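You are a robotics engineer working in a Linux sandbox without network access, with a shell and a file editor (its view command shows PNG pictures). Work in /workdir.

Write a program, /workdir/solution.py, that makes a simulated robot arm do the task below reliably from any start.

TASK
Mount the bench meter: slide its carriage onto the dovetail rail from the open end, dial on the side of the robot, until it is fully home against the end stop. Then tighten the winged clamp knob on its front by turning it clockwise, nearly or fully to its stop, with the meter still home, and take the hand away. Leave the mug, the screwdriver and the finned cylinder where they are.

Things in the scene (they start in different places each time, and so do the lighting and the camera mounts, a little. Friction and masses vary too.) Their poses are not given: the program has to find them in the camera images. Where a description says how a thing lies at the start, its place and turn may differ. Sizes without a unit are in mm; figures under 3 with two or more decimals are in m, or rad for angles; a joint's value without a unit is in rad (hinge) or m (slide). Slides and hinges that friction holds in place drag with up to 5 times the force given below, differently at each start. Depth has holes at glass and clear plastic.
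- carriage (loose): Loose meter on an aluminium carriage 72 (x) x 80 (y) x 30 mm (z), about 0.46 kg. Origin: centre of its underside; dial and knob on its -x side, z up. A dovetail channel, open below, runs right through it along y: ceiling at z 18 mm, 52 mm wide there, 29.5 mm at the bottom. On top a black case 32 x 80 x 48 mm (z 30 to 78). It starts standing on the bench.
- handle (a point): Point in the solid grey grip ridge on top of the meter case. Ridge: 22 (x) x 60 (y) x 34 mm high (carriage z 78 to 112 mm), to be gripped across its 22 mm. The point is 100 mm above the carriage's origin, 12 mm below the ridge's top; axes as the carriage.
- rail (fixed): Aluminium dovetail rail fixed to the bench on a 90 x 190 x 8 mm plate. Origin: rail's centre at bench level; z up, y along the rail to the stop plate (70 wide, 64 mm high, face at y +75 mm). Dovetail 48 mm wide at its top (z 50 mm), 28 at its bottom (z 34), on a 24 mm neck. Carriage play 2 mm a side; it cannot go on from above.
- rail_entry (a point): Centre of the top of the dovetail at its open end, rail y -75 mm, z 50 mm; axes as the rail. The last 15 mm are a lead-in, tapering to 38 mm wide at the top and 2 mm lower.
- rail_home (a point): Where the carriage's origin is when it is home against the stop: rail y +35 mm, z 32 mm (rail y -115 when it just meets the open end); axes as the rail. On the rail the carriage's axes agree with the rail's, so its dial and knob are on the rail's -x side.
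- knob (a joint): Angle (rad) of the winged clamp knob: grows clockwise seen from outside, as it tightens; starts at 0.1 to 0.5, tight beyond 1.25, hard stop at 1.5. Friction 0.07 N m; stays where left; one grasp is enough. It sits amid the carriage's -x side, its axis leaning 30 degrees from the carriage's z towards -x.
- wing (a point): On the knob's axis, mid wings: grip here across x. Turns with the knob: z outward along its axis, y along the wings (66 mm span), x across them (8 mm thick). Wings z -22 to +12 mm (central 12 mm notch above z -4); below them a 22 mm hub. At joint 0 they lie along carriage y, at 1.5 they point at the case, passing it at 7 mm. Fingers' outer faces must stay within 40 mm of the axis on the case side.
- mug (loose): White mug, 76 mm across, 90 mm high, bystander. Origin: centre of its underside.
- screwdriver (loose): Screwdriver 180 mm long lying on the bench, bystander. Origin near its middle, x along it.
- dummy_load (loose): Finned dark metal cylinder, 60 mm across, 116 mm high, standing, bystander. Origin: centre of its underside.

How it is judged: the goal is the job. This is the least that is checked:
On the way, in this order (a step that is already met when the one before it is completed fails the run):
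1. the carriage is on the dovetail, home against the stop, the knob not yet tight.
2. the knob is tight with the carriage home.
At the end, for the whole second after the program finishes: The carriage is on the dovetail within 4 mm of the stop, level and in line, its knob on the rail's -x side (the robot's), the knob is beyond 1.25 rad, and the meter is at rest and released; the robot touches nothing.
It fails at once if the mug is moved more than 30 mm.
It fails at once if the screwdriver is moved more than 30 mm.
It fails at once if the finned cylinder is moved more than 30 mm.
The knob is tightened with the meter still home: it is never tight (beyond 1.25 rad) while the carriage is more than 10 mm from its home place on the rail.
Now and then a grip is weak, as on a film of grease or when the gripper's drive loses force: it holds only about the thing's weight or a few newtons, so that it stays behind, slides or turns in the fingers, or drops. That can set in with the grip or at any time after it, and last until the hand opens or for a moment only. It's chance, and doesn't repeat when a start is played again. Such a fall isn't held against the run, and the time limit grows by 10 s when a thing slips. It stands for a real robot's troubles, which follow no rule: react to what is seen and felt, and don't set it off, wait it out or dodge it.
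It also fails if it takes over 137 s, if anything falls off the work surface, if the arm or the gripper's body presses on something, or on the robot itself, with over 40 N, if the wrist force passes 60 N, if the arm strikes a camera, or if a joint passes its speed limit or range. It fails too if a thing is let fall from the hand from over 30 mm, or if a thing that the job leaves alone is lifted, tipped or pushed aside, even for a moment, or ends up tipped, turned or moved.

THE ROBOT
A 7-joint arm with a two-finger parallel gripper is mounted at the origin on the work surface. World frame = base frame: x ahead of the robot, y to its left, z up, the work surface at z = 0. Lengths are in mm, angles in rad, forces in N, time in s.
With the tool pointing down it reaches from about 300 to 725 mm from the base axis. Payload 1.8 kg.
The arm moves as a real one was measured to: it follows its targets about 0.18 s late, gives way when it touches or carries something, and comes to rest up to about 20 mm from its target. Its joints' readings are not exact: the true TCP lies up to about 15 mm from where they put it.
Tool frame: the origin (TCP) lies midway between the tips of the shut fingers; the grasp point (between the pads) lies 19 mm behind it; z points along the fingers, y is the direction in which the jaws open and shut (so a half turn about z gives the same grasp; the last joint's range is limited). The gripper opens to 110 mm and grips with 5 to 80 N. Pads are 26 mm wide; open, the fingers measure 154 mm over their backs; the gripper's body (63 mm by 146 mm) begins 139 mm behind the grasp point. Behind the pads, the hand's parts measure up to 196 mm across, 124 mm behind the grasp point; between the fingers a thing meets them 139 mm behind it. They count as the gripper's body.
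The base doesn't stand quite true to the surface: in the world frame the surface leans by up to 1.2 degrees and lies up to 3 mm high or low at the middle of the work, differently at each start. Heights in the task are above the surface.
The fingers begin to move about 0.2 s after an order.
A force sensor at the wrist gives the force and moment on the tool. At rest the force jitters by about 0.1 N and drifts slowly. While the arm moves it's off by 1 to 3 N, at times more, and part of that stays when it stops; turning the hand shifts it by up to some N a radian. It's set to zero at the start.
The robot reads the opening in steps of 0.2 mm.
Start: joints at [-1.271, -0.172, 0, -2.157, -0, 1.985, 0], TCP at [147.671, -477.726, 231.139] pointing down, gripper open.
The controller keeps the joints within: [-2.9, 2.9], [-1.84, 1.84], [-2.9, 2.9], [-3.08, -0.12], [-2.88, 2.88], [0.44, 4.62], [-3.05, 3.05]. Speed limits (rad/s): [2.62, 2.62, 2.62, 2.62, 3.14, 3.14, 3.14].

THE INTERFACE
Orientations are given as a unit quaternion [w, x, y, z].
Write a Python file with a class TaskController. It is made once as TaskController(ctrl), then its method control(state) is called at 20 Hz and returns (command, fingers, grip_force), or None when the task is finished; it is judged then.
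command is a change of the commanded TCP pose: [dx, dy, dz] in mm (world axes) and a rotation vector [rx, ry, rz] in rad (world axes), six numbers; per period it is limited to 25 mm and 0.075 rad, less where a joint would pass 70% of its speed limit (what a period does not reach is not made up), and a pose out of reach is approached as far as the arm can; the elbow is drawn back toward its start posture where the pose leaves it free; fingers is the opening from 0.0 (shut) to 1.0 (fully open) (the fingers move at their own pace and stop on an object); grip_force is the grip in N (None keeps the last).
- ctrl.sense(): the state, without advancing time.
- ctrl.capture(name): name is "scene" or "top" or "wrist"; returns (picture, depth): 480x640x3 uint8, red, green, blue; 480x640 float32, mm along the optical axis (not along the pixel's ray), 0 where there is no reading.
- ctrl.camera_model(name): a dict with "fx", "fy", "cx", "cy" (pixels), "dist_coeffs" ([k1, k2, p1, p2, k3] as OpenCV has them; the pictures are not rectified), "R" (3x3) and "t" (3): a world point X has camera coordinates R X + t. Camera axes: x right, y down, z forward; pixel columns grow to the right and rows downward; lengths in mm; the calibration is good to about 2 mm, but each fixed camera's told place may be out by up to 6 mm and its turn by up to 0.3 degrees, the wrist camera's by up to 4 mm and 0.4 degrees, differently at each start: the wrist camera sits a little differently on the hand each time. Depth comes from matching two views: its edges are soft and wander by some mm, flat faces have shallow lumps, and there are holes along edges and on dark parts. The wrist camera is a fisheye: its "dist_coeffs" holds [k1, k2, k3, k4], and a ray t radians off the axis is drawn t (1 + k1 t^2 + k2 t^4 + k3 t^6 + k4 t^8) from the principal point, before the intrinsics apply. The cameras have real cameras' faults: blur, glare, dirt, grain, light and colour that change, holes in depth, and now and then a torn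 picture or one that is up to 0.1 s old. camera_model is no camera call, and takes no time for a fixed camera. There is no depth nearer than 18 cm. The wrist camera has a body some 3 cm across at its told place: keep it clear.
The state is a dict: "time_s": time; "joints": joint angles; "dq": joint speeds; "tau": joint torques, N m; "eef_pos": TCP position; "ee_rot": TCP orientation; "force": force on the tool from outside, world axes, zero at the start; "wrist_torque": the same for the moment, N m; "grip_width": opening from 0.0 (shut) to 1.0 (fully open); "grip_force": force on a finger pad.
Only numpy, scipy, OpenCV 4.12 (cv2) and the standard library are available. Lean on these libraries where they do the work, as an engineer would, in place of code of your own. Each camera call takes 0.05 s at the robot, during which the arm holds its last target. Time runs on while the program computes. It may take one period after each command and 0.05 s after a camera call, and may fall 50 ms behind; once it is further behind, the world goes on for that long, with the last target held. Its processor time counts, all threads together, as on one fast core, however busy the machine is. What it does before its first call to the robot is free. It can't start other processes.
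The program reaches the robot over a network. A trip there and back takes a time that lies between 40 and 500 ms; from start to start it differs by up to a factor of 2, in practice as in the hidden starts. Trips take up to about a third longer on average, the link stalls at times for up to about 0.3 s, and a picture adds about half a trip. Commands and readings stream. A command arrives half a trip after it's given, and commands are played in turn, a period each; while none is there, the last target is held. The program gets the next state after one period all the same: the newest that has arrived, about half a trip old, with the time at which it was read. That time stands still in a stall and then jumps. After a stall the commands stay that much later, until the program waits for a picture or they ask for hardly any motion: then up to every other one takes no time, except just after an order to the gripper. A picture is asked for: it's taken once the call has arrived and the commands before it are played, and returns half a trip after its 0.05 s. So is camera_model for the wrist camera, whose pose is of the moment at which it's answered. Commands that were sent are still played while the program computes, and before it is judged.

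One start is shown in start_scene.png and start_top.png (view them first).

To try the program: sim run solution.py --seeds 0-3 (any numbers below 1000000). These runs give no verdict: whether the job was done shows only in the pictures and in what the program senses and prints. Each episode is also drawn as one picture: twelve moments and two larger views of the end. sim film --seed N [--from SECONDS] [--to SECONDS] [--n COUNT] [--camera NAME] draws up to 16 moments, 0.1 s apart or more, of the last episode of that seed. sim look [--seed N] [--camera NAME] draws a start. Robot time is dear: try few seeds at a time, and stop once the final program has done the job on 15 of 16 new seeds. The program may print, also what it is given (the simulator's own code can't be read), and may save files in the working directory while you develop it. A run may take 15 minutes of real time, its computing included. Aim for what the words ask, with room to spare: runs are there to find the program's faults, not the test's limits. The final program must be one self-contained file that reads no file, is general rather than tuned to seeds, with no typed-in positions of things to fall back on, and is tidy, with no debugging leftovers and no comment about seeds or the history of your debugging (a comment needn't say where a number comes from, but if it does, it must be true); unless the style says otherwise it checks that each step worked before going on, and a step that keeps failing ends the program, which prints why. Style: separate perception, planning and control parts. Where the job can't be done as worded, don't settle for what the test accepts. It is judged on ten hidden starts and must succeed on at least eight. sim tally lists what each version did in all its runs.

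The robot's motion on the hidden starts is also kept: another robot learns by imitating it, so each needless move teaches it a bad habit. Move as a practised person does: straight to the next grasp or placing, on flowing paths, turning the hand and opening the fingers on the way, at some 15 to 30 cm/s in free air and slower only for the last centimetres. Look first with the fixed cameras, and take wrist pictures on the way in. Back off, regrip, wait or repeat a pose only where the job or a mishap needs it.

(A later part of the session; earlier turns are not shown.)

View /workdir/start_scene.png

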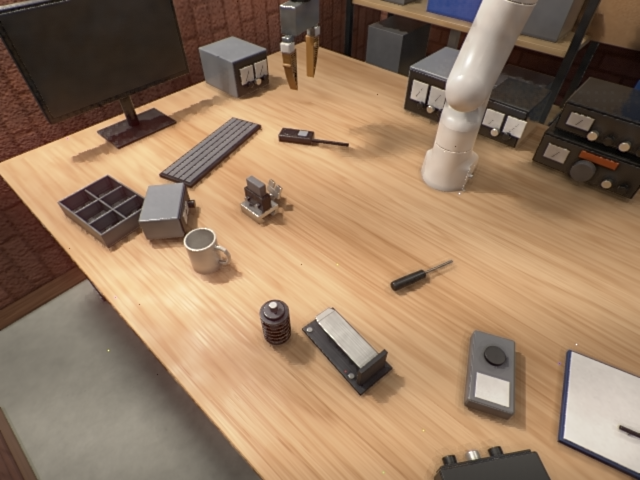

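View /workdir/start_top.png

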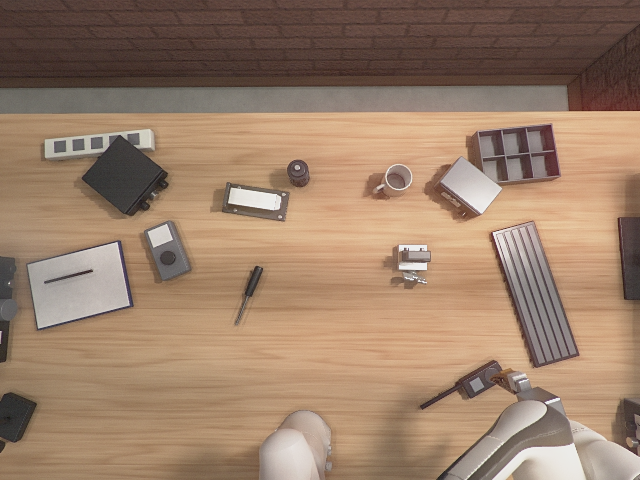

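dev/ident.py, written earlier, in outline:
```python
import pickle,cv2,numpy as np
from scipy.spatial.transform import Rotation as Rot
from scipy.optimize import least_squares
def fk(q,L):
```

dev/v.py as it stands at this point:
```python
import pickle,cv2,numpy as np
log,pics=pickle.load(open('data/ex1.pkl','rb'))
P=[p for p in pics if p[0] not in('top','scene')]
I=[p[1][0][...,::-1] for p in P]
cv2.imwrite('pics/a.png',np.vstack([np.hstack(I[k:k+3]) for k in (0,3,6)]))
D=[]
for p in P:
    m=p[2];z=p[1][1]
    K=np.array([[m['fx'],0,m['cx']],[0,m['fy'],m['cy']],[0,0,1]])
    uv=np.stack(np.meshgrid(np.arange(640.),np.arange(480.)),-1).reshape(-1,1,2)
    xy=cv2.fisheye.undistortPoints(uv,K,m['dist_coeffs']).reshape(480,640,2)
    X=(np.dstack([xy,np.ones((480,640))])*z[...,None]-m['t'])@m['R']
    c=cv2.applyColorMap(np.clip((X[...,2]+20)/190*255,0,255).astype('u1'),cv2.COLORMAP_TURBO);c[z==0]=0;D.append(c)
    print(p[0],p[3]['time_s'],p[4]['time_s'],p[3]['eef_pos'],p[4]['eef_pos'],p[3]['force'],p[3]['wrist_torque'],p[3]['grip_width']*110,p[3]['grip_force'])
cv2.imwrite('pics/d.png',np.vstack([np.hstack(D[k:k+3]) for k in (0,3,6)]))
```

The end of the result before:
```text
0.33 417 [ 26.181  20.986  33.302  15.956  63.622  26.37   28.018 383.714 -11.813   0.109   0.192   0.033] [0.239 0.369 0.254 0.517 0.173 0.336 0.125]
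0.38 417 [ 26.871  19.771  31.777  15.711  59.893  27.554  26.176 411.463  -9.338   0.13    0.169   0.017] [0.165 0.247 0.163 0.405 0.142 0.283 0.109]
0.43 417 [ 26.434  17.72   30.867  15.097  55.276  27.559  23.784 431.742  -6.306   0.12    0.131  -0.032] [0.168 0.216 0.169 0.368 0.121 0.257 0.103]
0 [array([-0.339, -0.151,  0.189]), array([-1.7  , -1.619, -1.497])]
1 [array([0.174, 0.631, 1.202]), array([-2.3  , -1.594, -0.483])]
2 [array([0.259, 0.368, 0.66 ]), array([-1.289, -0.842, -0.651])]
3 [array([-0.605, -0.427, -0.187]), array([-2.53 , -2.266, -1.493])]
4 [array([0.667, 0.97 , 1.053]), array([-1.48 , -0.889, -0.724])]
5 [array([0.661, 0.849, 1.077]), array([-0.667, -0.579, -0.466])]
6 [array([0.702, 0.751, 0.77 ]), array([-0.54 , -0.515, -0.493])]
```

```bash
cd /workdir; cat > dev/p1.py <<'E'
"""Mount the bench meter on its dovetail rail and tighten its clamp knob.

The file has four parts: geometry (poses, models of the things), perception (pictures to poses),
planning (poses to hand paths) and control (following paths, and the steps of the job).
Units are mm, rad, N and s. A pose is a 4x4 matrix.
"""
from itertools import product

import cv2
import numpy as np
from scipy import ndimage
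from scipy.interpolate import BSpline
from scipy.spatial.transform import Rotation

cv2.setNumThreads(1)


class StepFailed(Exception):
    """A step did not work, but may when tried again."""


class GiveUp(Exception):
    """The job cannot be finished."""


# ======================================================================== geometry

X, Y, Z = np.eye(3)


def shift(x=0.0, y=0.0, z=0.0):
    pose = np.eye(4)
    pose[:3, 3] = x, y, z
    return pose


def turn(rotvec):
    pose = np.eye(4)
    pose[:3, :3] = Rotation.from_rotvec(rotvec).as_matrix()
    return pose


inverse = np.linalg.inv


def to_world(pose, points):
    return points @ pose[:3, :3].T + pose[:3, 3]


def to_local(pose, points):
    return (points - pose[:3, 3]) @ pose[:3, :3]


def difference(a, b):
    """The move and rotation vector, in world axes, that take pose b to pose a."""
    return np.r_[a[:3, 3] - b[:3, 3], Rotation.from_matrix(a[:3, :3] @ b[:3, :3].T).as_rotvec()]


def displaced(pose, delta):
    """The pose moved by delta[:3] and turned about its own origin by delta[3:], in world axes."""
    result = turn(delta[3:]) @ pose
    result[:3, 3] = pose[:3, 3] + delta[:3]
    return result


def angle_between(a, b):
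    return np.arccos(np.clip(a @ b, -1, 1))


def box(xs, ys, zs):
    """The eight corners of a box; corner 4i + 2j + k is (xs[i], ys[j], zs[k])."""
    return np.array(list(product(xs, ys, zs)), float)


class Shape:
    """A union of convex six-sided solids, with the edges to look for in a picture."""

    FACES = [(0, 1, 3, 2), (4, 5, 7, 6), (0, 1, 5, 4), (2, 3, 7, 6), (0, 2, 6, 4), (1, 3, 7, 5)]
    PIECE = 7.0

    def __init__(self, solids, outlines=()):
        solids = np.array(solids)
        faces = solids[:, self.FACES]
        normals = np.cross(faces[:, :, 2] - faces[:, :, 0], faces[:, :, 3] - faces[:, :, 1])
        normals /= np.linalg.norm(normals, axis=2, keepdims=True)
        centres = faces.mean(2)
        outward = centres - solids.mean(1, keepdims=True)
        self.normals = normals * np.sign((normals * outward).sum(2, keepdims=True))
        self.offsets = (self.normals * centres).sum(2)
        pieces = []
        for outline in outlines:
            for a, b in zip(outline[:-1], outline[1:]):
                count = max(1, round(np.linalg.norm(np.subtract(b, a)) / self.PIECE))
                ends = np.linspace(a, b, count + 1)
                pieces += zip(ends[:-1], ends[1:])
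        self.pieces = np.array(pieces).reshape(-1, 2, 3)

    def _face_distances(self, points):
        flat = self.normals.reshape(-1, 3) @ points.T
        return flat.reshape(*self.offsets.shape, len(points)) - self.offsets[..., None]

    def distance(self, points):
        """Roughly the signed distance of each point from the surface."""
        return self._face_distances(points).max(1).min(0)

    def nearest_face(self, points):
        """The signed distance of each point from its nearest face, and that face's normal."""
        distances = self._face_distances(points)
        solid = distances.max(1).argmin(0)
        own = distances[solid, :, np.arange(len(points))]
        return own.max(1), self.normals[solid, own.argmax(1)]

    def hides(self, eye, points):
        """For each point, whether the shape lies between it and the eye."""
        start = self._face_distances(eye[None]) + 0.3
        slope = self._face_distances(points) + 0.3 - start
        slope[np.abs(slope) < 1e-9] = 1e-9
        crossing = -start / slope
        enter = np.where(slope < 0, crossing, 0).max(1)
        leave = np.where(slope > 0, crossing, 1).min(1)
        return (enter < leave).any(0)


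def rectangle(half_x, half_y, z):
    return [(i * half_x, j * half_y, z) for i, j in ((-1, -1), (1, -1), (1, 1), (-1, 1), (-1, -1))]


def meter_shape():
    solids = [box((-36, 36), (-40, 40), (0, 30)),
              box((-16, 16), (-40, 40), (20, 78)),
              box((-11, 11), (-30, 30), (68, 112))]
    return Shape(solids, [rectangle(36, 40, 30), rectangle(16, 40, 77), rectangle(11, 30, 111)])


def rail_shape():
    dovetail = box((-24, 24), (-60, 75), (34, 50))
    dovetail[::2, 0] *= 28 / 48
    lead_in = box((-24, 24), (-75, -60), (34, 50))
    lead_in[:, 0] = -9, -19, -14, -24, 9, 19, 14, 24
    lead_in[[1, 5], 2] = 48
    solids = [dovetail, lead_in,
              box((-45, 45), (-95, 95), (0, 8)),
              box((-12, 12), (-75, 75), (0, 36)),
              box((-35, 35), (75, 85), (0, 64))]
    top = [(-24, 70, 50), (-24, -60, 50), (-19, -75, 48), (19, -75, 48), (24, -60, 50), (24, 70, 50)]
    plate = [(-45, 70, 8), (-45, -95, 8), (45, -95, 8), (45, 70, 8)]
    return Shape(solids, [top, plate])


def finger_shape(opening, margin):
    """The two wedge-shaped fingers in the tool frame, grown by a margin."""
    wedge = box((-13 - margin, 13 + margin), (-margin, 3 + margin), (-120, margin))
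    wedge[[2, 6], 1] += 40
    wedge[:, 1] += opening / 2
    return Shape([wedge, wedge * (1, -1, 1)])


METER = meter_shape()
RAIL = rail_shape()
WINGS = Shape([box((-4, 4), (-33, -6), (-22, 12)), box((-4, 4), (6, 33), (-22, 12)),
               box((-4, 4), (-12, 12), (-22, -4))])
ENTRY_Y, HOME_Y, RIDE_Z = -115.0, 35.0, 32.0
KNOB_TIGHT, KNOB_STOP = 1.25, 1.5


def wing_pose(meter, angle):
    """Pose of the point amid the wings, for a pose of the meter and an angle of the knob."""
    return meter @ shift(-63, 0, 56) @ turn(-np.pi / 6 * Y) @ turn(-angle * Z)


E
cat > dev/p2.py <<'E'
# ======================================================================== perception

class Camera:
    """A lens model."""

    def __init__(self, model, fisheye=False):
        self.matrix = np.array([[model["fx"], 0, model["cx"]], [0, model["fy"], model["cy"]], [0, 0, 1]])
        self.distortion = np.asarray(model["dist_coeffs"], float)
        self.lens = cv2.fisheye if fisheye else cv2
        self.told_pose = np.eye(4)
        self.told_pose[:3, :3] = np.transpose(model["R"])
        self.told_pose[:3, 3] = -np.transpose(model["R"]) @ model["t"]

    def project(self, points):
        pixels, _ = self.lens.projectPoints(points.reshape(-1, 1, 3), np.zeros(3), np.zeros(3),
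                                            self.matrix, self.distortion)
        return pixels.reshape(*points.shape[:-1], 2)

    def rays(self, pixels):
        flat = self.lens.undistortPoints(pixels.reshape(-1, 1, 2).astype(float), self.matrix, self.distortion)
        return np.c_[flat[:, 0], np.ones(len(flat))]


class View:
    """One picture with its camera's pose, its depth as world points, and the bench's plane in it."""

    def __init__(self, camera, pose, picture, depth, stride=1, hand=None, opening=0.0):
        self.camera, self.pose, self.hand, self.opening = camera, pose, hand, opening
        self.picture = np.sqrt(cv2.GaussianBlur(picture.astype(np.float32), (0, 0), 0.8))
        rows, columns = np.nonzero(depth[::stride, ::stride] > 0)
        rows, columns = rows * stride, columns * stride
        if len(rows) < 2000:
            raise StepFailed("the picture has no depth")
        points = to_world(pose, camera.rays(np.c_[columns, rows]) * depth[rows, columns, None])
        reach = np.hypot(points[:, 0], points[:, 1])
        points = points[(reach > 220) & (reach < 850)]
        self.bench = fit_bench(points[::11])
        self.points = points[to_local(self.bench, points)[:, 2] > 14]
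        if hand is not None:
            self.points = self.points[finger_shape(opening, 4).distance(to_local(hand, self.points)) > 0]

    def project(self, points):
        return self.camera.project(to_local(self.pose, points))

    def points_near(self, shape, pose, margin, limit=900):
        points = self.points[np.linalg.norm(self.points - pose[:3, 3], axis=1) < 125 + margin]
        points = points[shape.distance(to_local(pose, points)) < margin]
        return points[np.linspace(0, len(points) - 1, min(limit, len(points))).astype(int)]

    def visible_pieces(self, shape, pose):
        """The shape's edge pieces that lie in the picture, hidden neither by itself nor by the fingers."""
        eye, middles = self.pose[:3, 3], shape.pieces.mean(1)
        world = to_world(pose, middles)
        pixels = self.project(world)
        visible = ((pixels > 10) & (pixels < (630, 470))).all(1) & ~shape.hides(to_local(pose, eye), middles)
        if self.hand is not None:
            visible &= ~finger_shape(self.opening, 3).hides(to_local(self.hand, eye), to_local(self.hand, world))
        return shape.pieces[visible]

    def find_edges(self, pieces, spread):
        """Search across each edge piece (world) for a colour edge within about `spread` pixels.

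        Returns the normal of the plane through the eye and the edge found, and a strength up to 1.
        """
        ends = self.project(pieces)
        along = ends[:, 1] - ends[:, 0]
        across = along[:, ::-1] * (1, -1) / np.linalg.norm(along, axis=1, keepdims=True)
        steps = np.arange(-2 * spread - 1, 2 * spread + 1.01, 0.25)
        grid = (ends[:, 0, None, None] + along[:, None, None] * np.linspace(0.1, 0.9, 6)[:, None, None]
                + across[:, None, None] * steps[:, None]).astype(np.float32)
        colours = cv2.remap(self.picture, grid.reshape(-1, len(steps), 2), None, cv2.INTER_LINEAR,
                            borderMode=cv2.BORDER_REPLICATE).reshape(len(ends), 6, -1, 3).mean(1)
        slope = 4 * np.linalg.norm(ndimage.gaussian_filter1d(colours, 2, axis=1, order=1), axis=2)
        peaks = slope * (slope == ndimage.maximum_filter1d(slope, 3, axis=1))
        best = (peaks * np.exp(-0.5 * (steps / spread) ** 2)).argmax(1)
        rays = self.camera.rays(ends + (across * steps[best, None])[:, None]).reshape(-1, 2, 3)
        normals = np.cross(rays[:, 0], rays[:, 1]) @ self.pose[:3, :3].T
        strength = np.minimum(peaks[np.arange(len(best)), best] / 0.6, 1)
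        return normals / np.linalg.norm(normals, axis=1, keepdims=True), strength


def fit_bench(points):
    """A pose whose xy plane is the work surface."""
    design = np.c_[points[:, :2], np.ones(len(points))]
    plane = np.zeros(3)
    for band in (35, 15, 8, 5, 3, 3):
        on = np.abs(design @ plane - points[:, 2]) < band
        if on.sum() < 100:
            raise StepFailed("the bench is not in the picture")
        plane = np.linalg.lstsq(design[on], points[on, 2], rcond=None)[0]
    return shift(z=plane[2]) @ turn([plane[1], -plane[0], 0])


def stood_on(bench, pose, height=0.0):
    """The pose set upright at a height above the bench."""
    local = inverse(bench) @ pose
    return bench @ shift(*local[:2, 3], height) @ turn(np.arctan2(-local[0, 1], local[1, 1]) * Z)


# How far a fit may stray from its first guess: moves, then turns, in the thing's own axes.
UPRIGHT = np.array([30, 30, 2, 0.0005, 0.0005, 0.5])
LOOSE = np.array([30, 30, 30, 0.3, 0.3, 0.5])


def fit_step(pose, guess, freedom, places, normals, gaps, weights):
    """One Gauss-Newton step that moves model points (local) along their normals by the gaps."""
    rows = np.c_[normals, np.cross(places, normals)]
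    strayed = difference(inverse(guess) @ pose, np.eye(4))
    step = np.linalg.solve((rows.T * weights) @ rows + np.diag(freedom ** -2.0),
                           (rows.T * weights) @ gaps - strayed / freedom ** 2)
    return pose @ displaced(np.eye(4), step)


def robust_weight(gaps, scale):
    return 1 / (1 + (gaps / scale) ** 2) ** 2


def fit_depth(shape, points, guess, freedom, scales=(20, 15, 12, 9, 7, 5, 4, 4, 3, 3)):
    """Fit a shape's pose to depth points."""
    pose = guess
    for scale in scales:
        local = to_local(pose, points)
        gaps, normals = shape.nearest_face(local)
        pose = fit_step(pose, guess, freedom, local, normals, gaps, 0.1 * robust_weight(gaps, scale))
    return pose


def fit_edges(shape, view, guess, freedom):
    """Refine a pose on colour edges and depth together; also returns the share of edges that agree."""
    pieces = view.visible_pieces(shape, guess)
    points = view.points_near(shape, guess, 4, limit=600)
    if len(pieces) < 8 or len(points) < 60:
        return guess, 0.0
    pose, middles = guess, pieces.mean(1)
    for spread in (4, 2.5, 1.5):
        planes, strength = view.find_edges(to_world(pose, pieces), spread)
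        for _ in range(3):
            misses = ((view.pose[:3, 3] - to_world(pose, middles)) * planes).sum(1)
            local = to_local(pose, points)
            gaps, normals = shape.nearest_face(local)
            weights = np.r_[2 * strength * robust_weight(misses, spread), 0.1 * robust_weight(gaps, 2)]
            pose = fit_step(pose, guess, freedom, np.r_[middles, local], np.r_[planes @ pose[:3, :3], normals],
                            np.r_[misses, gaps], weights)
    return pose, np.mean((np.abs(misses) < 1.3) & (strength > 0.2))

E
cat > dev/t1.py <<'E'
exec(open('dev/p1.py').read()+open('dev/p2.py').read())
import pickle,time
np.set_printoptions(precision=2,suppress=True,linewidth=200)
log,pics=pickle.load(open('data/ex1.pkl','rb'))
def hp(s):
    T=shift(*s['eef_pos']);T[:3,:3]=Rotation.from_quat(s['ee_rot'],scalar_first=True).as_matrix();return T
def fm(T):d=difference(T,np.eye(4));return np.r_[d[:3],np.degrees(d[3:])]
ims=[]
for tag,(im,z),m,s,s2 in pics[1:-1]:
    t=time.process_time()
    c=Camera(m,True);H=hp(s2);v=View(c,c.told_pose,im,z,2,H,s2['grip_width']*110)
    g=stood_on(v.bench,shift(488,-185)@turn(-.416*Z)) if tag not in('lift','pre','pre2') else H@G
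    a=fit_depth(METER,v.points_near(METER,g,20),g,LOOSE);b,q=fit_edges(METER,v,a,LOOSE);G=inverse(H)@b
    print(tag,'bench',fm(v.bench),'%.3f'%(time.process_time()-t));print('   ',fm(inverse(v.bench)@a),fm(inverse(v.bench)@b),q,'hand',fm(inverse(G)@inverse(turn(np.pi/2*Z)@turn(np.pi*X))))
    w=wing_pose(b,.4);w=fit_depth(WINGS,v.points_near(WINGS,w,10),w,np.array([10,10,10,.001,.001,.3]));print('    wing',(inverse(b)@w)[:3,3],fm(inverse(wing_pose(b,0))@w))
    big=cv2.resize(cv2.convertScaleAbs(im[...,::-1],alpha=1.4),None,fx=3,fy=3,interpolation=cv2.INTER_CUBIC)
    def draw(P,T,col):
        for p in v.project(to_world(T,P)):cv2.line(big,*[tuple(((x*3+1)*16).astype(int)) for x in p],col,1,cv2.LINE_AA,4)
    draw(v.visible_pieces(METER,b),b,(0,255,0))
    W=Shape([box((0,1),(0,1),(0,1))],[[(x,-33,-22),(x,-33,12),(x,-6,12),(x,-6,-4),(x,6,-4),(x,6,12),(x,33,12),(x,33,-22),(x,-33,-22)] for x in(-4,4)])
    draw(W.pieces,wing_pose(b,.44),(0,0,255))
    if tag[:3]=='pre':
        g=stood_on(v.bench,shift(603,36)@turn(.08*Z));a=fit_depth(RAIL,v.points_near(RAIL,g,20),g,UPRIGHT);r,q=fit_edges(RAIL,v,a,UPRIGHT);print('    rail',fm(inverse(v.bench)@a),fm(inverse(v.bench)@r),q,fm(inverse(r)@b));draw(v.visible_pieces(RAIL,r),r,(255,255,0))
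    u=(v.project(to_world(b,np.array([[-20,15,50.]])))[0]*3).astype(int);ims.append(big[u[1]-330:u[1]+270,u[0]-270:u[0]+330])
cv2.imwrite('pics/a.png',np.vstack([np.hstack(ims[k:k+3]) for k in (0,3,6)]))
E
python3 dev/t1.py
```

View /workdir/pics/a.png

```text
side bench [  0.     0.   -13.11  -1.02  -1.14   0.  ] 0.020
    [ 492.76 -201.29   -0.02   -0.07   -0.36  -24.8 ] [ 492.5  -200.66   -0.25    0.41    0.51  -25.36] 0.9545454545454546 hand [-43.36 -66.79 224.48  -0.28   1.2  -54.23]
    wing [-62.45  -0.41  52.41] [ -1.32  -0.41  -3.39   0.    -0.   -23.84]
knob0 bench [  0.     0.   -11.53  -0.59  -1.59   0.  ] 0.016
    [ 497.71 -189.77   -0.25    0.53    0.24  -24.91] [ 498.   -190.79   -0.25   -0.78   -0.09  -25.49] 0.8679245283018868 hand [-109.32   -5.7   160.47    4.96  -26.19  -15.25]
    wing [-63.82   0.04  53.15] [ -2.13   0.04  -2.06   0.    -0.   -24.34]
knob1 bench [  0.     0.   -11.62  -0.35  -1.6    0.  ] 0.015
    [ 498.2  -186.22   -0.19    0.18    0.02  -24.94] [ 498.22 -187.75   -0.08   -1.09   -0.35  -25.19] 0.9 hand [-88.81  -3.56 110.59   5.61 -26.2  -15.47]
    wing [-63.1    0.09  53.64] [ -1.27   0.09  -2.     0.    -0.   -23.67]
above bench [  0.     0.   -14.33  -1.11  -1.39   0.  ] 0.018
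    [ 496.61 -199.32   -0.     -0.04   -0.33  -25.19] [ 496.55 -197.67   -0.28    0.56   -0.05  -24.89] 1.0 hand [ -6.71   5.11 147.85  -1.31   2.93   0.03]
    wing [-63.36  -0.78  52.75] [ -1.94  -0.78  -2.64  -0.    -0.   -23.56]
at bench [  0.     0.   -14.33  -0.97  -1.45   0.  ] 0.017
    [ 496.58 -196.11    0.02   -0.05    0.07  -26.8 ] [ 497.58 -195.73   -0.11    0.14   -0.56  -24.7 ] 0.9868421052631579 hand [-9.02  7.07 80.91 -1.    3.57 -0.09]
    wing [-62.75   0.05  54.06] [ -0.76   0.05  -1.8    0.    -0.   -21.4 ]
grip bench [  0.     0.   -14.36  -1.    -1.44   0.  ] 0.017
    [ 489.13 -192.78    1.01    0.26    1.56  -26.22] [ 490.21 -191.88    0.65    0.78    0.96  -24.88] 0.9736842105263158 hand [-0.78  7.44 80.44 -0.99  1.62 -0.03]
    wing [-62.31  -0.83  54.15] [ -0.32  -0.83  -1.95   0.    -0.   -20.9 ]
lift bench [  0.     0.   -14.45  -1.07  -1.45   0.  ] 0.016
    [ 489.51 -189.44   30.49    1.19    1.66  -26.42] [ 490.99 -189.44   30.32    1.21    0.75  -24.71] 0.9473684210526315 hand [-0.8   7.44 80.51 -1.08  1.68 -0.11]
    wing [-62.82  -0.08  54.3 ] [ -0.69  -0.08  -1.56   0.     0.   -21.61]
pre bench [  0.     0.   -15.91  -1.33  -1.69   0.  ] 0.017
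    [ 616.86 -120.61   30.25    2.61    1.54    1.46] [ 618.2  -119.9    30.12    3.      0.76    3.03] 0.9473684210526315 hand [-0.81  7.35 80.44 -1.02  1.54  0.03]
    wing [-62.64  -0.61  54.  ] [ -0.69  -0.61  -1.91   0.    -0.   -21.64]
    rail [612.65  21.93   0.19   0.     0.     2.69] [611.01  22.03   0.06   0.     0.     3.08] 1.0 [  -0.45 -142.11   30.07    3.02    0.68   -0.05]
pre2 bench [  0.     0.   -15.93  -1.28  -1.7    0.  ] 0.015
    [ 617.74 -128.14   28.09    1.9     2.18    3.31] [ 618.1  -127.48   27.89    2.26    1.7     4.28] 1.0 hand [-0.76  7.39 80.45 -0.98  1.58 -0.02]
    wing [-63.12  -0.51  54.03] [ -1.09  -0.51  -1.64   0.     0.   -21.86]
    rail [611.71  23.23   0.16   0.     0.     3.34] [611.07  22.61  -0.03   0.     0.     2.93] 1.0 [  -0.66 -150.25   27.93    2.3     1.64    1.35]
```

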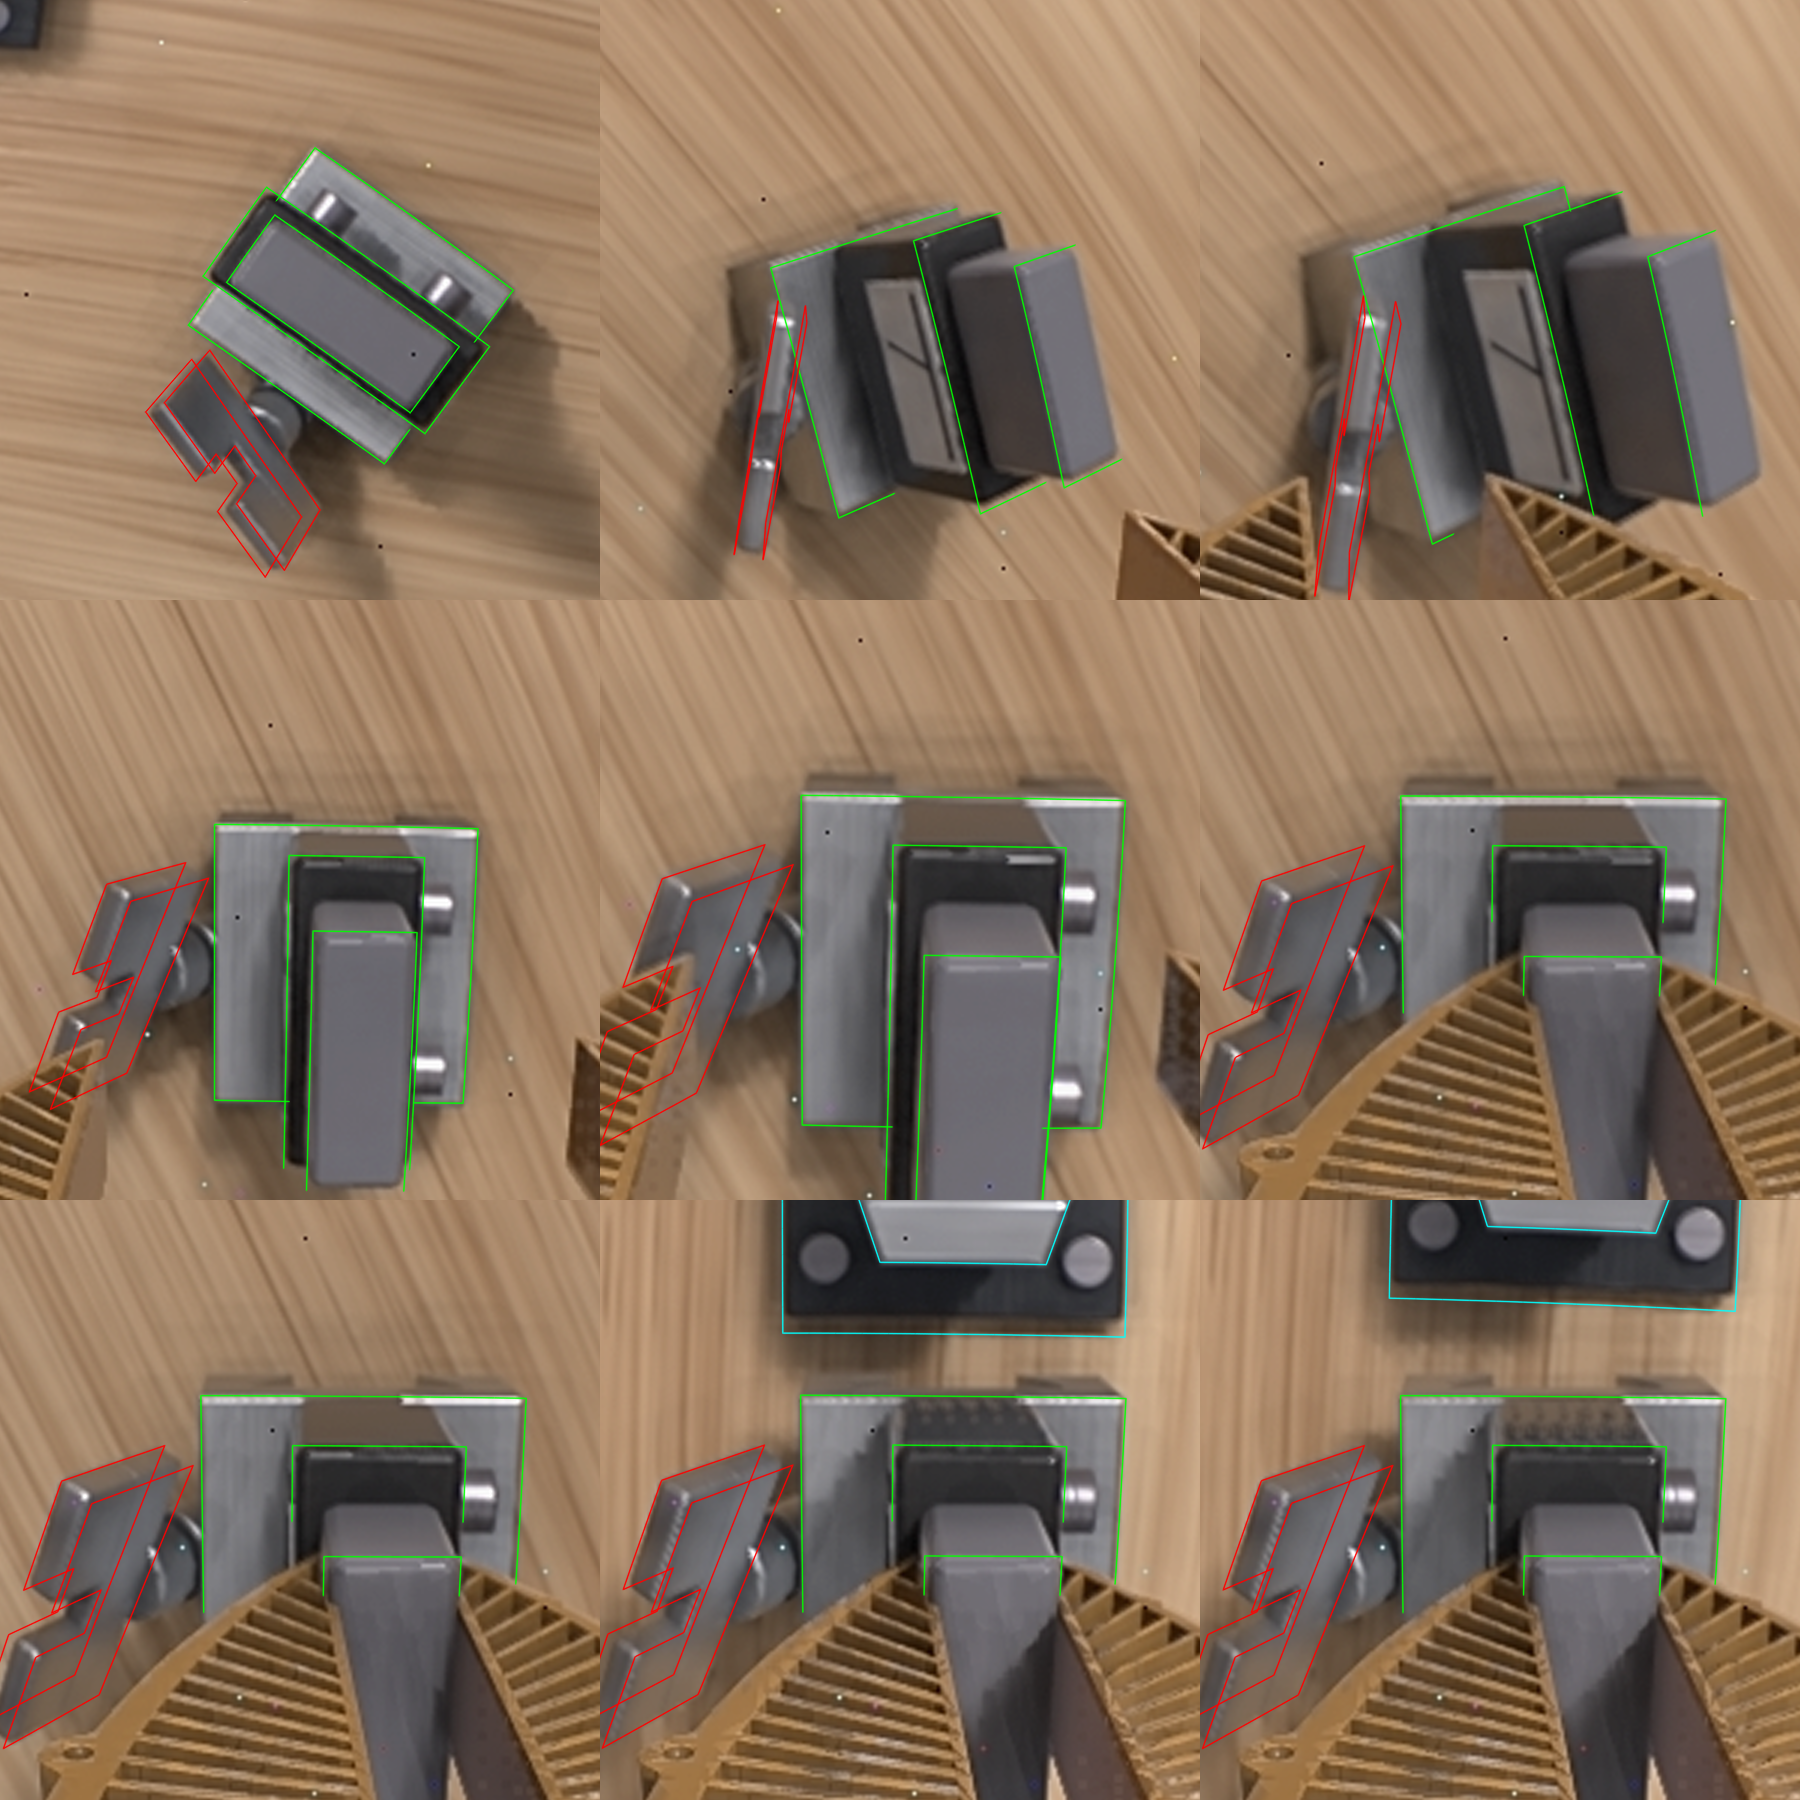

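```bash
cd /workdir; python3 - <<'E'
s=open('dev/p1.py').read()
s=s.replace("from scipy.interpolate import BSpline\n","from scipy.spatial import cKDTree\n").replace("from itertools import product","from collections import deque\nfrom itertools import product")
s=s.replace("shift(-63, 0, 56)","shift(-63, 0, 54)").replace("(-95, 95), (0, 8)","(-90, 100), (0, 8)").replace("-95, 8)","-90, 8)")
s=s.replace(" + 0.3\n"," + self.ROUNDING\n").replace(" + 0.3 - start"," + self.ROUNDING - start").replace("    PIECE = 7.0\n","    PIECE = 7.0\n    ROUNDING = 1.2\n")
open('dev/p1.py','w').write(s)
E
cat > dev/p3.py <<'E'

def grid(xs, ys, z):
    return np.array(list(product(xs, ys, [z])), float)


# Points on the upper faces: a true sighting has depth points near most of them.
METER_MARKS = np.r_[grid((-6, 6), range(-24, 25, 8), 112), grid((-29, 29), range(-32, 33, 16), 30)]
RAIL_MARKS = np.r_[grid((-15, 0, 15), range(-65, 66, 13), 50), grid(range(-28, 29, 8), (80,), 62)]
KNOB_ANGLES = np.arange(-0.1, 1.7, 0.02)


def blobs(view, low, high):
    """Poses along the long axes of the small clusters of points in a band of height."""
    local = to_local(view.bench, view.points)
    flat = local[(local[:, 2] > low) & (local[:, 2] < high), :2]
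    cells = tuple(((flat + 900) / 6).astype(int).T)
    occupied = np.zeros((300, 300), bool)
    occupied[cells] = True
    labels, count = ndimage.label(occupied, np.ones((3, 3)))
    for label in range(1, count + 1):
        cluster = flat[labels[cells] == label]
        if len(cluster) < 40:
            continue
        variances, axes = np.linalg.eigh(np.cov(cluster.T))
        if variances[1] < 70 ** 2:
            yield view.bench @ shift(*cluster.mean(0)) @ turn(np.arctan2(-axes[0, 1], axes[1, 1]) * Z)


def search(view, shape, marks, guesses, freedom):
    """The guess, fitted, that best explains the depth points around it; None if none does."""
    best, best_score = None, 0.5
    for guess in guesses:
        points = view.points_near(shape, guess, 20, limit=1500)
        pose = fit_depth(shape, points[::2], guess, freedom)
        gaps = np.abs(shape.distance(to_local(pose, points)))
        explained = np.sum(gaps < 5) / max(1, np.sum(gaps < 16))
        covered = np.mean(cKDTree(points).query(to_world(pose, marks))[0] < 7)
        if explained * covered > best_score:
            best, best_score = pose, explained * covered
    return best


def search_rail(view):
    """Find the rail anywhere in a view. Its -x side is the robot's."""
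    guesses = [pose if pose[:3, 0] @ pose[:3, 3] > 0 else pose @ turn(np.pi * Z) for pose in blobs(view, 40, 70)]
    return search(view, RAIL, RAIL_MARKS, guesses, UPRIGHT)


def search_meter(view):
    """Find the meter anywhere in a view, on the bench or on the rail. The knob tells its front."""
    guesses = [*blobs(view, 96, 126), *(pose @ shift(z=RIDE_Z) for pose in blobs(view, 126, 155))]
    pose = search(view, METER, METER_MARKS, guesses, LOOSE)
    if pose is None:
        return None
    return max(pose, pose @ turn(np.pi * Z), key=lambda p: len(view.points_near(WINGS, wing_pose(p, 0.3), 6)))


def measure(view, shape, guess, freedom):
    """The exact pose of a thing that lies near a guess."""
    rough = guess
    for margin in (25, 12):
        rough = fit_depth(shape, view.points_near(shape, rough, margin), rough, freedom)
    pose, agreement = fit_edges(shape, view, rough, freedom)
    if agreement < 0.6 or np.linalg.norm(difference(pose, rough)[:3]) > 6:
        raise StepFailed(f"the {'rail' if shape is RAIL else 'meter'} is not seen where it should be")
    return pose


def measure_knob(view, meter):
    """The knob's angle, from the depth points in the space that its wings sweep."""
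    local = to_local(wing_pose(meter, 0), view.points)
    radius = np.hypot(local[:, 0], local[:, 1])
    local = local[(radius > 13) & (radius < 34) & (local[:, 2] > -12) & (local[:, 2] < 17)]
    support = [robust_weight(WINGS.distance(to_local(turn(-angle * Z), local)), 4).sum() for angle in KNOB_ANGLES]
    if max(support) < 12:
        raise StepFailed("the knob's wings are not seen")
    return KNOB_ANGLES[np.argmax(support)]


# ======================================================================== planning

PERIOD = 0.05
FAST, NEAR = 260.0, 100.0
TURN_RATE = 1.3

HAND_DOWN = turn(np.pi * X)
# Jaws across a thing's x, wrist camera on its +y side: from there it sees the carriage meet the rail.
ACROSS = turn(np.pi / 2 * Z) @ HAND_DOWN
RIDGE_GRIP = shift(z=84) @ ACROSS
OVER_RIDGE = shift(z=150) @ ACROSS
STAGING = shift(y=ENTRY_Y - 25, z=RIDE_Z + 3)
WING_DEPTH, WING_STANDOFF = -14.0, 36.0


def smooth_path(start, legs, turn_rate=TURN_RATE):
    """One hand pose per period along (pose, speed) legs, with rounded corners and a soft start and stop."""
    corners = np.array([difference(pose, HAND_DOWN) for pose in [start] + [pose for pose, _ in legs]])
    moves = np.diff(corners, axis=0)
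    durations = np.maximum(np.linalg.norm(moves[:, :3], axis=1) / [speed for _, speed in legs],
                           np.linalg.norm(moves[:, 3:], axis=1) / turn_rate)
    times = np.r_[0, np.cumsum(durations + 1e-6)]
    window = np.hanning(11)[1:-1]
    ticks = np.arange(-4 * PERIOD, times[-1] + 5 * PERIOD, PERIOD)
    samples = np.transpose([np.interp(ticks, times, values) for values in corners.T])
    samples = ndimage.convolve1d(samples, window / window.sum(), axis=0, mode="nearest")
    return [displaced(HAND_DOWN, sample) for sample in samples[1:]]


def raised(pose, height):
    return shift(z=height) @ pose


def carry_legs(meter, staging, obstacles):
    """(Meter pose, speed) legs: straight up, then across to the rail as low as the obstacles allow."""
    move = difference(staging, meter)
    lifted = raised(meter, 48)
    for extra in range(0, 121, 20):
        start, end = raised(lifted, extra), raised(staging, extra)
        move = difference(end, start)
        poses = [displaced(start, share * move) for share in np.linspace(0.1, 0.9, 9)]
        if all(np.all(METER.distance(to_local(pose, obstacles)) > 10)
               and np.all(WINGS.distance(to_local(wing_pose(pose, 0.3), obstacles)) > 14) for pose in poses):
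            return [(start, NEAR + extra), (end, 200.0), (staging, NEAR)]
    raise GiveUp("there is no free way from the meter to the rail")


def wing_grip(meter):
    """The hand's pose in the wings' frame.

    Close to the base the elbow cannot fold enough to lay the hand along the knob's axis, so there the
    hand leans in the plane of the wings, which leaves the jaws flat on them.
    """
    shoulder, wrist_in_hand = 333 * Z, np.array([0, 0, -TOOL_LENGTH])
    for lean in np.arange(0, 0.41, 0.05):
        grip = turn(-lean * X) @ shift(z=WING_DEPTH) @ ACROSS
        hands = [wing_pose(meter, angle) @ grip for angle in (0.3, KNOB_STOP)]
        if min(np.linalg.norm(to_world(hand, wrist_in_hand) - shoulder) for hand in hands) > 0:
            break
    return grip


# Modified Denavit-Hartenberg rows (a, d, alpha) of the arm.
LINKS = [(0, 333, 0), (0, 0, -np.pi / 2), (0, 316, np.pi / 2), (82.5, 0, np.pi / 2),
         (-82.5, 384, -np.pi / 2), (0, 0, np.pi / 2), (88, 0, np.pi / 2)]
LINK_POSES = [turn(alpha * X) @ shift(a, 0, d) for a, d, alpha in LINKS]
TOOL_LENGTH, FLANGE_LENGTH = 348.3, 107.0


def jacobians(joints):
    """The arm's Jacobians at the TCP and at the flange."""
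    frames = [np.eye(4)]
    for link, angle in zip(LINK_POSES, joints):
        frames.append(frames[-1] @ link @ turn(angle * Z))
    axes, origins = np.array(frames)[1:, :3, 2], np.array(frames)[1:, :3, 3]
    return [np.c_[np.cross(axes, origins[-1] + length * axes[-1] - origins), axes].T
            for length in (TOOL_LENGTH, FLANGE_LENGTH)]


# ======================================================================== control

MAX_OPENING = 110.0
GRIP_FORCE = 60.0
METER_WEIGHT = 4.8


def limited(vector, size):
    return vector * min(1.0, size / max(np.linalg.norm(vector), 1e-9))


class Arm:
    """Makes the soft, sticky arm follow hand poses. Its moves are generators of one command per period."""

    JOINT_STIFFNESS = 1000.0 * np.array([40, 30, 50, 25, 60, 40, 28])
    FLANGE_STIFFNESS = 0.4
    # Well under the joints' own friction, so that the arm is helped along but never driven past its goal.
    FRICTION_HELP = 650.0 * np.array([0.7, 1.1, 0.6, 0.9, 0.9, 0.7, 0.6])
    LAG = 0.2
    TRIM_RATE = 0.9

    def __init__(self, state, trip):
        self.state = state
        self.forces = deque(maxlen=4)
        self.update(state)
        self.delay = trip + self.LAG
        self.goal = self.sent = self.hand
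        self.recent_goals = deque([self.goal], maxlen=round(self.delay / PERIOD) + 2)
        self.trim = np.zeros(6)
        self.help = np.zeros(6)
        self.effort = np.zeros(3)
        self.touching = False
        self.opening = MAX_OPENING

    def update(self, state):
        self.fresh = state["time_s"] > self.state["time_s"]
        self.state = state
        self.time = state["time_s"]
        self.hand = shift(*state["eef_pos"])
        self.hand[:3, :3] = Rotation.from_quat(state["ee_rot"], scalar_first=True).as_matrix()
        self.width = state["grip_width"] * MAX_OPENING
        self.forces.append(state["force"])
        self.force = np.mean(self.forces, axis=0)

    def command(self, goal):
        """The command for a hand pose, allowing for joint friction, the wanted effort and lasting errors."""
        self.goal = goal
        self.recent_goals.append(goal)
        if self.fresh and not self.touching:
            self._learn_trim()
        self.help += 0.35 * (self._spring_offset() - self.help)
        step = difference(displaced(goal, self.trim + self.help), self.sent)
        step = np.r_[limited(step[:3], 20), limited(step[3:], 0.073)]
        self.sent = displaced(self.sent, step)
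        return step, self.opening / MAX_OPENING, GRIP_FORCE

    def _spring_offset(self):
        """How far the target must lead the hand to offset joint friction and exert the effort."""
        tool, flange = jacobians(self.state["joints"])
        stiffness = np.diag(self.JOINT_STIFFNESS) + self.FLANGE_STIFFNESS * flange[:3].T @ flange[:3]
        to_go = np.linalg.pinv(tool) @ difference(self.goal, self.hand)
        torques = self.FRICTION_HELP * np.clip(to_go / 0.004, -1, 1) + tool[:3].T @ self.effort
        return tool @ np.linalg.solve(stiffness, torques)

    def _learn_trim(self):
        """Integrate the error at low speed, leaving out the part along the path, which is mere lateness."""
        error = difference(self.recent_goals[0], self.hand)
        travel = difference(self.goal, self.recent_goals[0])
        calm = 1 / (1 + np.sum((travel / np.repeat([50, 0.15], 3)) ** 2)) ** 2
        for part, scale in ((slice(0, 3), 4.0), (slice(3, 6), 0.015)):
            way = travel[part]
            across = error[part] - way * (way @ error[part]) / (way @ way + (scale / 2) ** 2)
            change = self.TRIM_RATE * PERIOD * calm * limited(across, 2 * scale)
            self.trim[part] = limited(self.trim[part] + change, 7 * scale)

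    def move(self, *legs, watch=None):
        for pose in smooth_path(self.goal, legs):
            yield self.command(pose)
            if watch:
                watch()

    def hold(self, seconds, until=lambda: False):
        """Keep the goal for a time, or until a condition is met; returns whether it was."""
        for _ in range(round(seconds / PERIOD)):
            if until():
                return True
            yield self.command(self.goal)
        return until()

    def arrived(self, tolerance):
        error = difference(self.goal, self.hand)
        return np.linalg.norm(error[:3]) < tolerance and np.linalg.norm(error[3:]) < 0.03

    def grip(self, thickness):
        """Shut the fingers and check that they hold something of this thickness."""
        self.opening, self.touching = 0.0, True
        yield from self.hold(self.delay + 1.0, lambda: self.width < thickness + 2 and self.grips_firmly())
        if abs(self.width - thickness) > 5:
            raise StepFailed(f"the fingers shut to {self.width:.0f} mm, not {thickness:.0f} mm")
        if not self.grips_firmly():
            raise StepFailed("the grip is weak")

    def grips_firmly(self):
        return self.state["grip_force"] > GRIP_FORCE / 2

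    def release(self, opening):
        self.opening, self.effort = opening, np.zeros(3)
        if not (yield from self.hold(self.delay + 2.0, lambda: self.width > min(opening - 3, 27))):
            raise GiveUp("the fingers do not open")
        self.touching = False


class Eyes:
    """Takes pictures, and places those of the wrist camera by the arm's readings."""

    def __init__(self, ctrl, arm, wrist_model):
        self.ctrl, self.arm = ctrl, arm
        self.wrist = Camera(wrist_model, fisheye=True)
        self.mount = inverse(arm.hand) @ self.wrist.told_pose

    def view(self, name):
        picture, depth = self.ctrl.capture(name)
        arm = self.arm
        arm.update(self.ctrl.sense())
        arm.recent_goals.extend([arm.goal] * arm.recent_goals.maxlen)
        if name == "wrist":
            return View(self.wrist, arm.hand @ self.mount, picture, depth, 2, arm.hand, arm.width)
        camera = Camera(self.ctrl.camera_model(name))
        return View(camera, camera.told_pose, picture, depth)

    def look(self, read):
        """Let the hand come to rest and return read(wrist view), with a new picture if one is spoilt."""
        yield from self.arm.hold(0.3)
        for _ in range(2):
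            try:
                return read(self.view("wrist"))
            except StepFailed:
                continue
        return read(self.view("wrist"))


class Job:
    """The steps of the job. Poses of things are kept where the arm's own readings would put them."""

    ATTEMPTS = 5
    RIDGE_OPENING, WING_OPENING = 60.0, 32.0

    def __init__(self, arm, eyes):
        self.arm, self.eyes = arm, eyes
        self.rail = self.meter = self.obstacles = self.in_hand = self.knob = None
        self.free_force = arm.force

    def run(self):
        try:
            self.survey()
            for _ in range(self.ATTEMPTS):
                try:
                    if not self.is_home():
                        yield from self.mount()
                    yield from self.tighten()
                    print(f"Done: the meter is home and the knob is at {self.knob:.2f} rad.")
                    return
                except StepFailed as failure:
                    print(f"At {self.arm.time:.1f} s {failure}.")
                    yield from self.recover()
            raise GiveUp(f"{self.ATTEMPTS} attempts failed")
        except (GiveUp, StepFailed) as failure:
            print(f"Stopped: {failure}.")

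    # ---- what is known

    def survey(self):
        """Find the meter, and the rail if it is not known yet, with as few pictures as will do."""
        self.meter = None
        for name in ("top", "scene", "wrist") * 2:
            try:
                view = self.eyes.view(name)
            except StepFailed:
                continue
            if self.rail is None:
                self.rail = search_rail(view)
            if self.meter is None:
                self.meter = search_meter(view)
            if self.meter is not None and self.obstacles is None:
                local = to_local(self.meter, view.points)
                others = (np.abs(local[:, :2] - (-24, 0)) > (76, 54)).any(1)
                self.obstacles = view.points[others & (local[:, 2] < 140)][::4]
            if self.rail is not None and self.meter is not None:
                return
        raise GiveUp(f"no camera shows the {'rail' if self.rail is None else 'meter standing upright'}")

    def mouth(self):
        """Where the leading end of the carriage's channel is, from the top of the rail's open end."""
        return to_local(self.rail, to_world(self.meter, np.array([0, 40, 18.0]))) - (0, -75, 50)

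    def is_on_rail(self):
        x, y, z = self.mouth()
        return abs(x) < 8 and y > 0 and abs(z) < 8

    def gap(self):
        """How far the carriage is from the stop."""
        return HOME_Y - to_local(self.rail, self.meter[:3, 3])[1]

    def is_home(self):
        return self.is_on_rail() and self.gap() < 3

    def follow_meter(self):
        """Keep the held meter's pose up to date, and notice its loss."""
        if self.arm.width < 14:
            raise StepFailed("the meter slipped out of the fingers")
        self.meter = self.arm.hand @ self.in_hand

E
python3 - <<'E'
import sys;sys.path.insert(0,'/workdir/dev')
from ident import *
# elbow angle needed for the knob, by rail distance and lean
for rx,ry in((480,50),(480,200),(500,50),(530,50),(620,100)):
 for yaw in(-.25,.25):
  for lean in (0,.2,.35):
    o=[]
    for th,d in((.1,36),(.1,-14),(.8,-14),(1.5,-14),(1.5,36)):
        W=Rot.from_euler('z',yaw)*Rot.from_euler('y',-np.pi/6)*Rot.from_euler('z',-th)*Rot.from_euler('x',-lean)
        p=(np.array([rx,ry,0])+Rot.from_euler('z',yaw).apply([-63,35,86])+W.apply([0,0,d]))/1000;R=W*Rot.from_euler('z',np.pi/2)*Rot.from_euler('x',np.pi)
        q=np.array([0,-.3,0,-2.7,0,2.8,-1.5+th]);k=[0,1,3,4,5,6]
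        for _ in range(60):
            P,Q,J=fk(q,.3483);q[k]+=.4*np.linalg.lstsq(J[:,k],np.r_[p-P,(R*Rot.from_matrix(Q).inv()).as_rotvec()],rcond=1e-2)[0]
        o.append(q[[3,4,5]].round(2))
    print(rx,ry,yaw,lean,*o)
E
```

```text
480 50 -0.25 0 [-3.   -0.83  2.76] [-2.9  -1.22  2.9 ] [-2.9  -1.22  2.9 ] [-2.9  -1.22  2.9 ] [-3.   -0.83  2.76]
480 50 -0.25 0.2 [-2.8  -0.83  2.44] [-2.78 -1.01  2.58] [-2.78 -0.74  2.64] [-2.84 -0.5   2.78] [-2.85 -0.37  2.61]
480 50 -0.25 0.35 [-2.65 -0.79  2.25] [-2.66 -0.91  2.37] [-2.63 -0.57  2.45] [-2.72 -0.22  2.62] [-2.69 -0.18  2.46]
480 50 0.25 0 [-3.21  0.21  2.96] [-3.13  0.61  3.22] [-3.13  0.61  3.22] [-3.13  0.61  3.22] [-3.21  0.21  2.96]
480 50 0.25 0.2 [-3.15 -0.68  2.87] [-2.99 -1.39  3.05] [-3.01 -0.56  2.97] [-2.98  0.05  2.9 ] [-2.99  0.04  2.69]
480 50 0.25 0.35 [-3.05 -0.97  2.64] [-2.96 -1.34  2.79] [-2.89 -0.63  2.73] [-2.83 -0.02  2.68] [-2.81 -0.02  2.5 ]
480 200 -0.25 0 [-2.69 -0.86  2.55] [-2.65 -1.03  2.66] [-2.65 -1.03  2.66] [-2.65 -1.03  2.66] [-2.69 -0.86  2.55]
480 200 -0.25 0.2 [-2.47 -0.73  2.27] [-2.48 -0.83  2.38] [-2.5  -0.65  2.47] [-2.59 -0.55  2.64] [-2.59 -0.46  2.5 ]
480 200 -0.25 0.35 [-2.28 -0.67  2.08] [-2.33 -0.74  2.18] [-2.34 -0.48  2.3 ] [-2.5  -0.26  2.53] [-2.47 -0.22  2.4 ]
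480 200 0.25 0 [-3.01 -0.69  2.98] [-2.84 -1.37  3.1 ] [-2.84 -1.37  3.1 ] [-2.84 -1.37  3.1 ] [-3.01 -0.69  2.98]
480 200 0.25 0.2 [-2.85 -0.91  2.65] [-2.79 -1.17  2.77] [-2.77 -0.76  2.79] [-2.81 -0.34  2.87] [-2.82 -0.24  2.7 ]
480 200 0.25 0.35 [-2.73 -0.92  2.42] [-2.7  -1.08  2.54] [-2.64 -0.62  2.56] [-2.67 -0.15  2.65] [-2.65 -0.12  2.5 ]
500 50 -0.25 0 [-2.94 -0.86  2.79] [-2.84 -1.23  2.91] [-2.84 -1.23  2.91] [-2.84 -1.23  2.91] [-2.94 -0.86  2.79]
500 50 -0.25 0.2 [-2.76 -0.85  2.47] [-2.73 -1.02  2.59] [-2.72 -0.74  2.65] [-2.78 -0.5   2.79] [-2.79 -0.38  2.63]
500 50 -0.25 0.35 [-2.6  -0.81  2.26] [-2.61 -0.92  2.38] [-2.58 -0.57  2.45] [-2.66 -0.21  2.62] [-2.64 -0.18  2.46]
500 50 0.25 0 [-3.15  0.27  3.01] [-3.05  0.75  3.21] [-3.05  0.75  3.21] [-3.05  0.75  3.21] [-3.15  0.27  3.01]
500 50 0.25 0.2 [-3.09 -0.75  2.91] [-2.92 -1.43  3.05] [-2.95 -0.58  2.98] [-2.92  0.07  2.91] [-2.93  0.04  2.71]
500 50 0.25 0.35 [-2.99 -1.02  2.68] [-2.9  -1.37  2.8 ] [-2.83 -0.63  2.74] [-2.77 -0.02  2.68] [-2.75 -0.02  2.51]
530 50 -0.25 0 [-2.85 -0.89  2.82] [-2.75 -1.23  2.92] [-2.75 -1.23  2.92] [-2.75 -1.23  2.92] [-2.85 -0.89  2.82]
530 50 -0.25 0.2 [-2.68 -0.86  2.49] [-2.65 -1.02  2.6 ] [-2.64 -0.74  2.66] [-2.7  -0.48  2.79] [-2.71 -0.37  2.64]
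530 50 -0.25 0.35 [-2.53 -0.82  2.28] [-2.53 -0.93  2.39] [-2.49 -0.57  2.45] [-2.57 -0.21  2.61] [-2.55 -0.17  2.47]
530 50 0.25 0 [-3.06  0.37  3.06] [-2.93  0.9   3.2 ] [-2.93  0.9   3.2 ] [-2.93  0.9   3.2 ] [-3.06  0.37  3.06]
530 50 0.25 0.2 [-2.99 -0.83  2.96] [-2.82 -1.44  3.06] [-2.86 -0.57  2.99] [-2.83  0.08  2.92] [-2.85  0.05  2.74]
530 50 0.25 0.35 [-2.9  -1.07  2.72] [-2.81 -1.38  2.81] [-2.74 -0.63  2.74] [-2.68 -0.02  2.68] [-2.66 -0.01  2.52]
620 100 -0.25 0 [-2.53 -0.88  2.78] [-2.45 -1.07  2.85] [-2.45 -1.07  2.85] [-2.45 -1.07  2.85] [-2.53 -0.88  2.78]
620 100 -0.25 0.2 [-2.35 -0.82  2.46] [-2.32 -0.92  2.55] [-2.31 -0.66  2.58] [-2.37 -0.44  2.71] [-2.39 -0.37  2.6 ]
620 100 -0.25 0.35 [-2.19 -0.78  2.24] [-2.19 -0.86  2.33] [-2.14 -0.51  2.36] [-2.23 -0.19  2.52] [-2.22 -0.17  2.41]
620 100 0.25 0 [-2.77  0.19  3.11] [-2.69  0.36  3.22] [-2.69  0.36  3.22] [-2.69  0.36  3.22] [-2.77  0.19  3.11]
620 100 0.25 0.2 [-2.66 -0.93  2.92] [-2.55 -1.23  2.98] [-2.55 -0.57  2.92] [-2.53 -0.01  2.87] [-2.55 -0.01  2.75]
620 100 0.25 0.35 [-2.58 -1.07  2.69] [-2.51 -1.25  2.76] [-2.42 -0.58  2.67] [-2.36 -0.04  2.62] [-2.35 -0.03  2.5 ]
```

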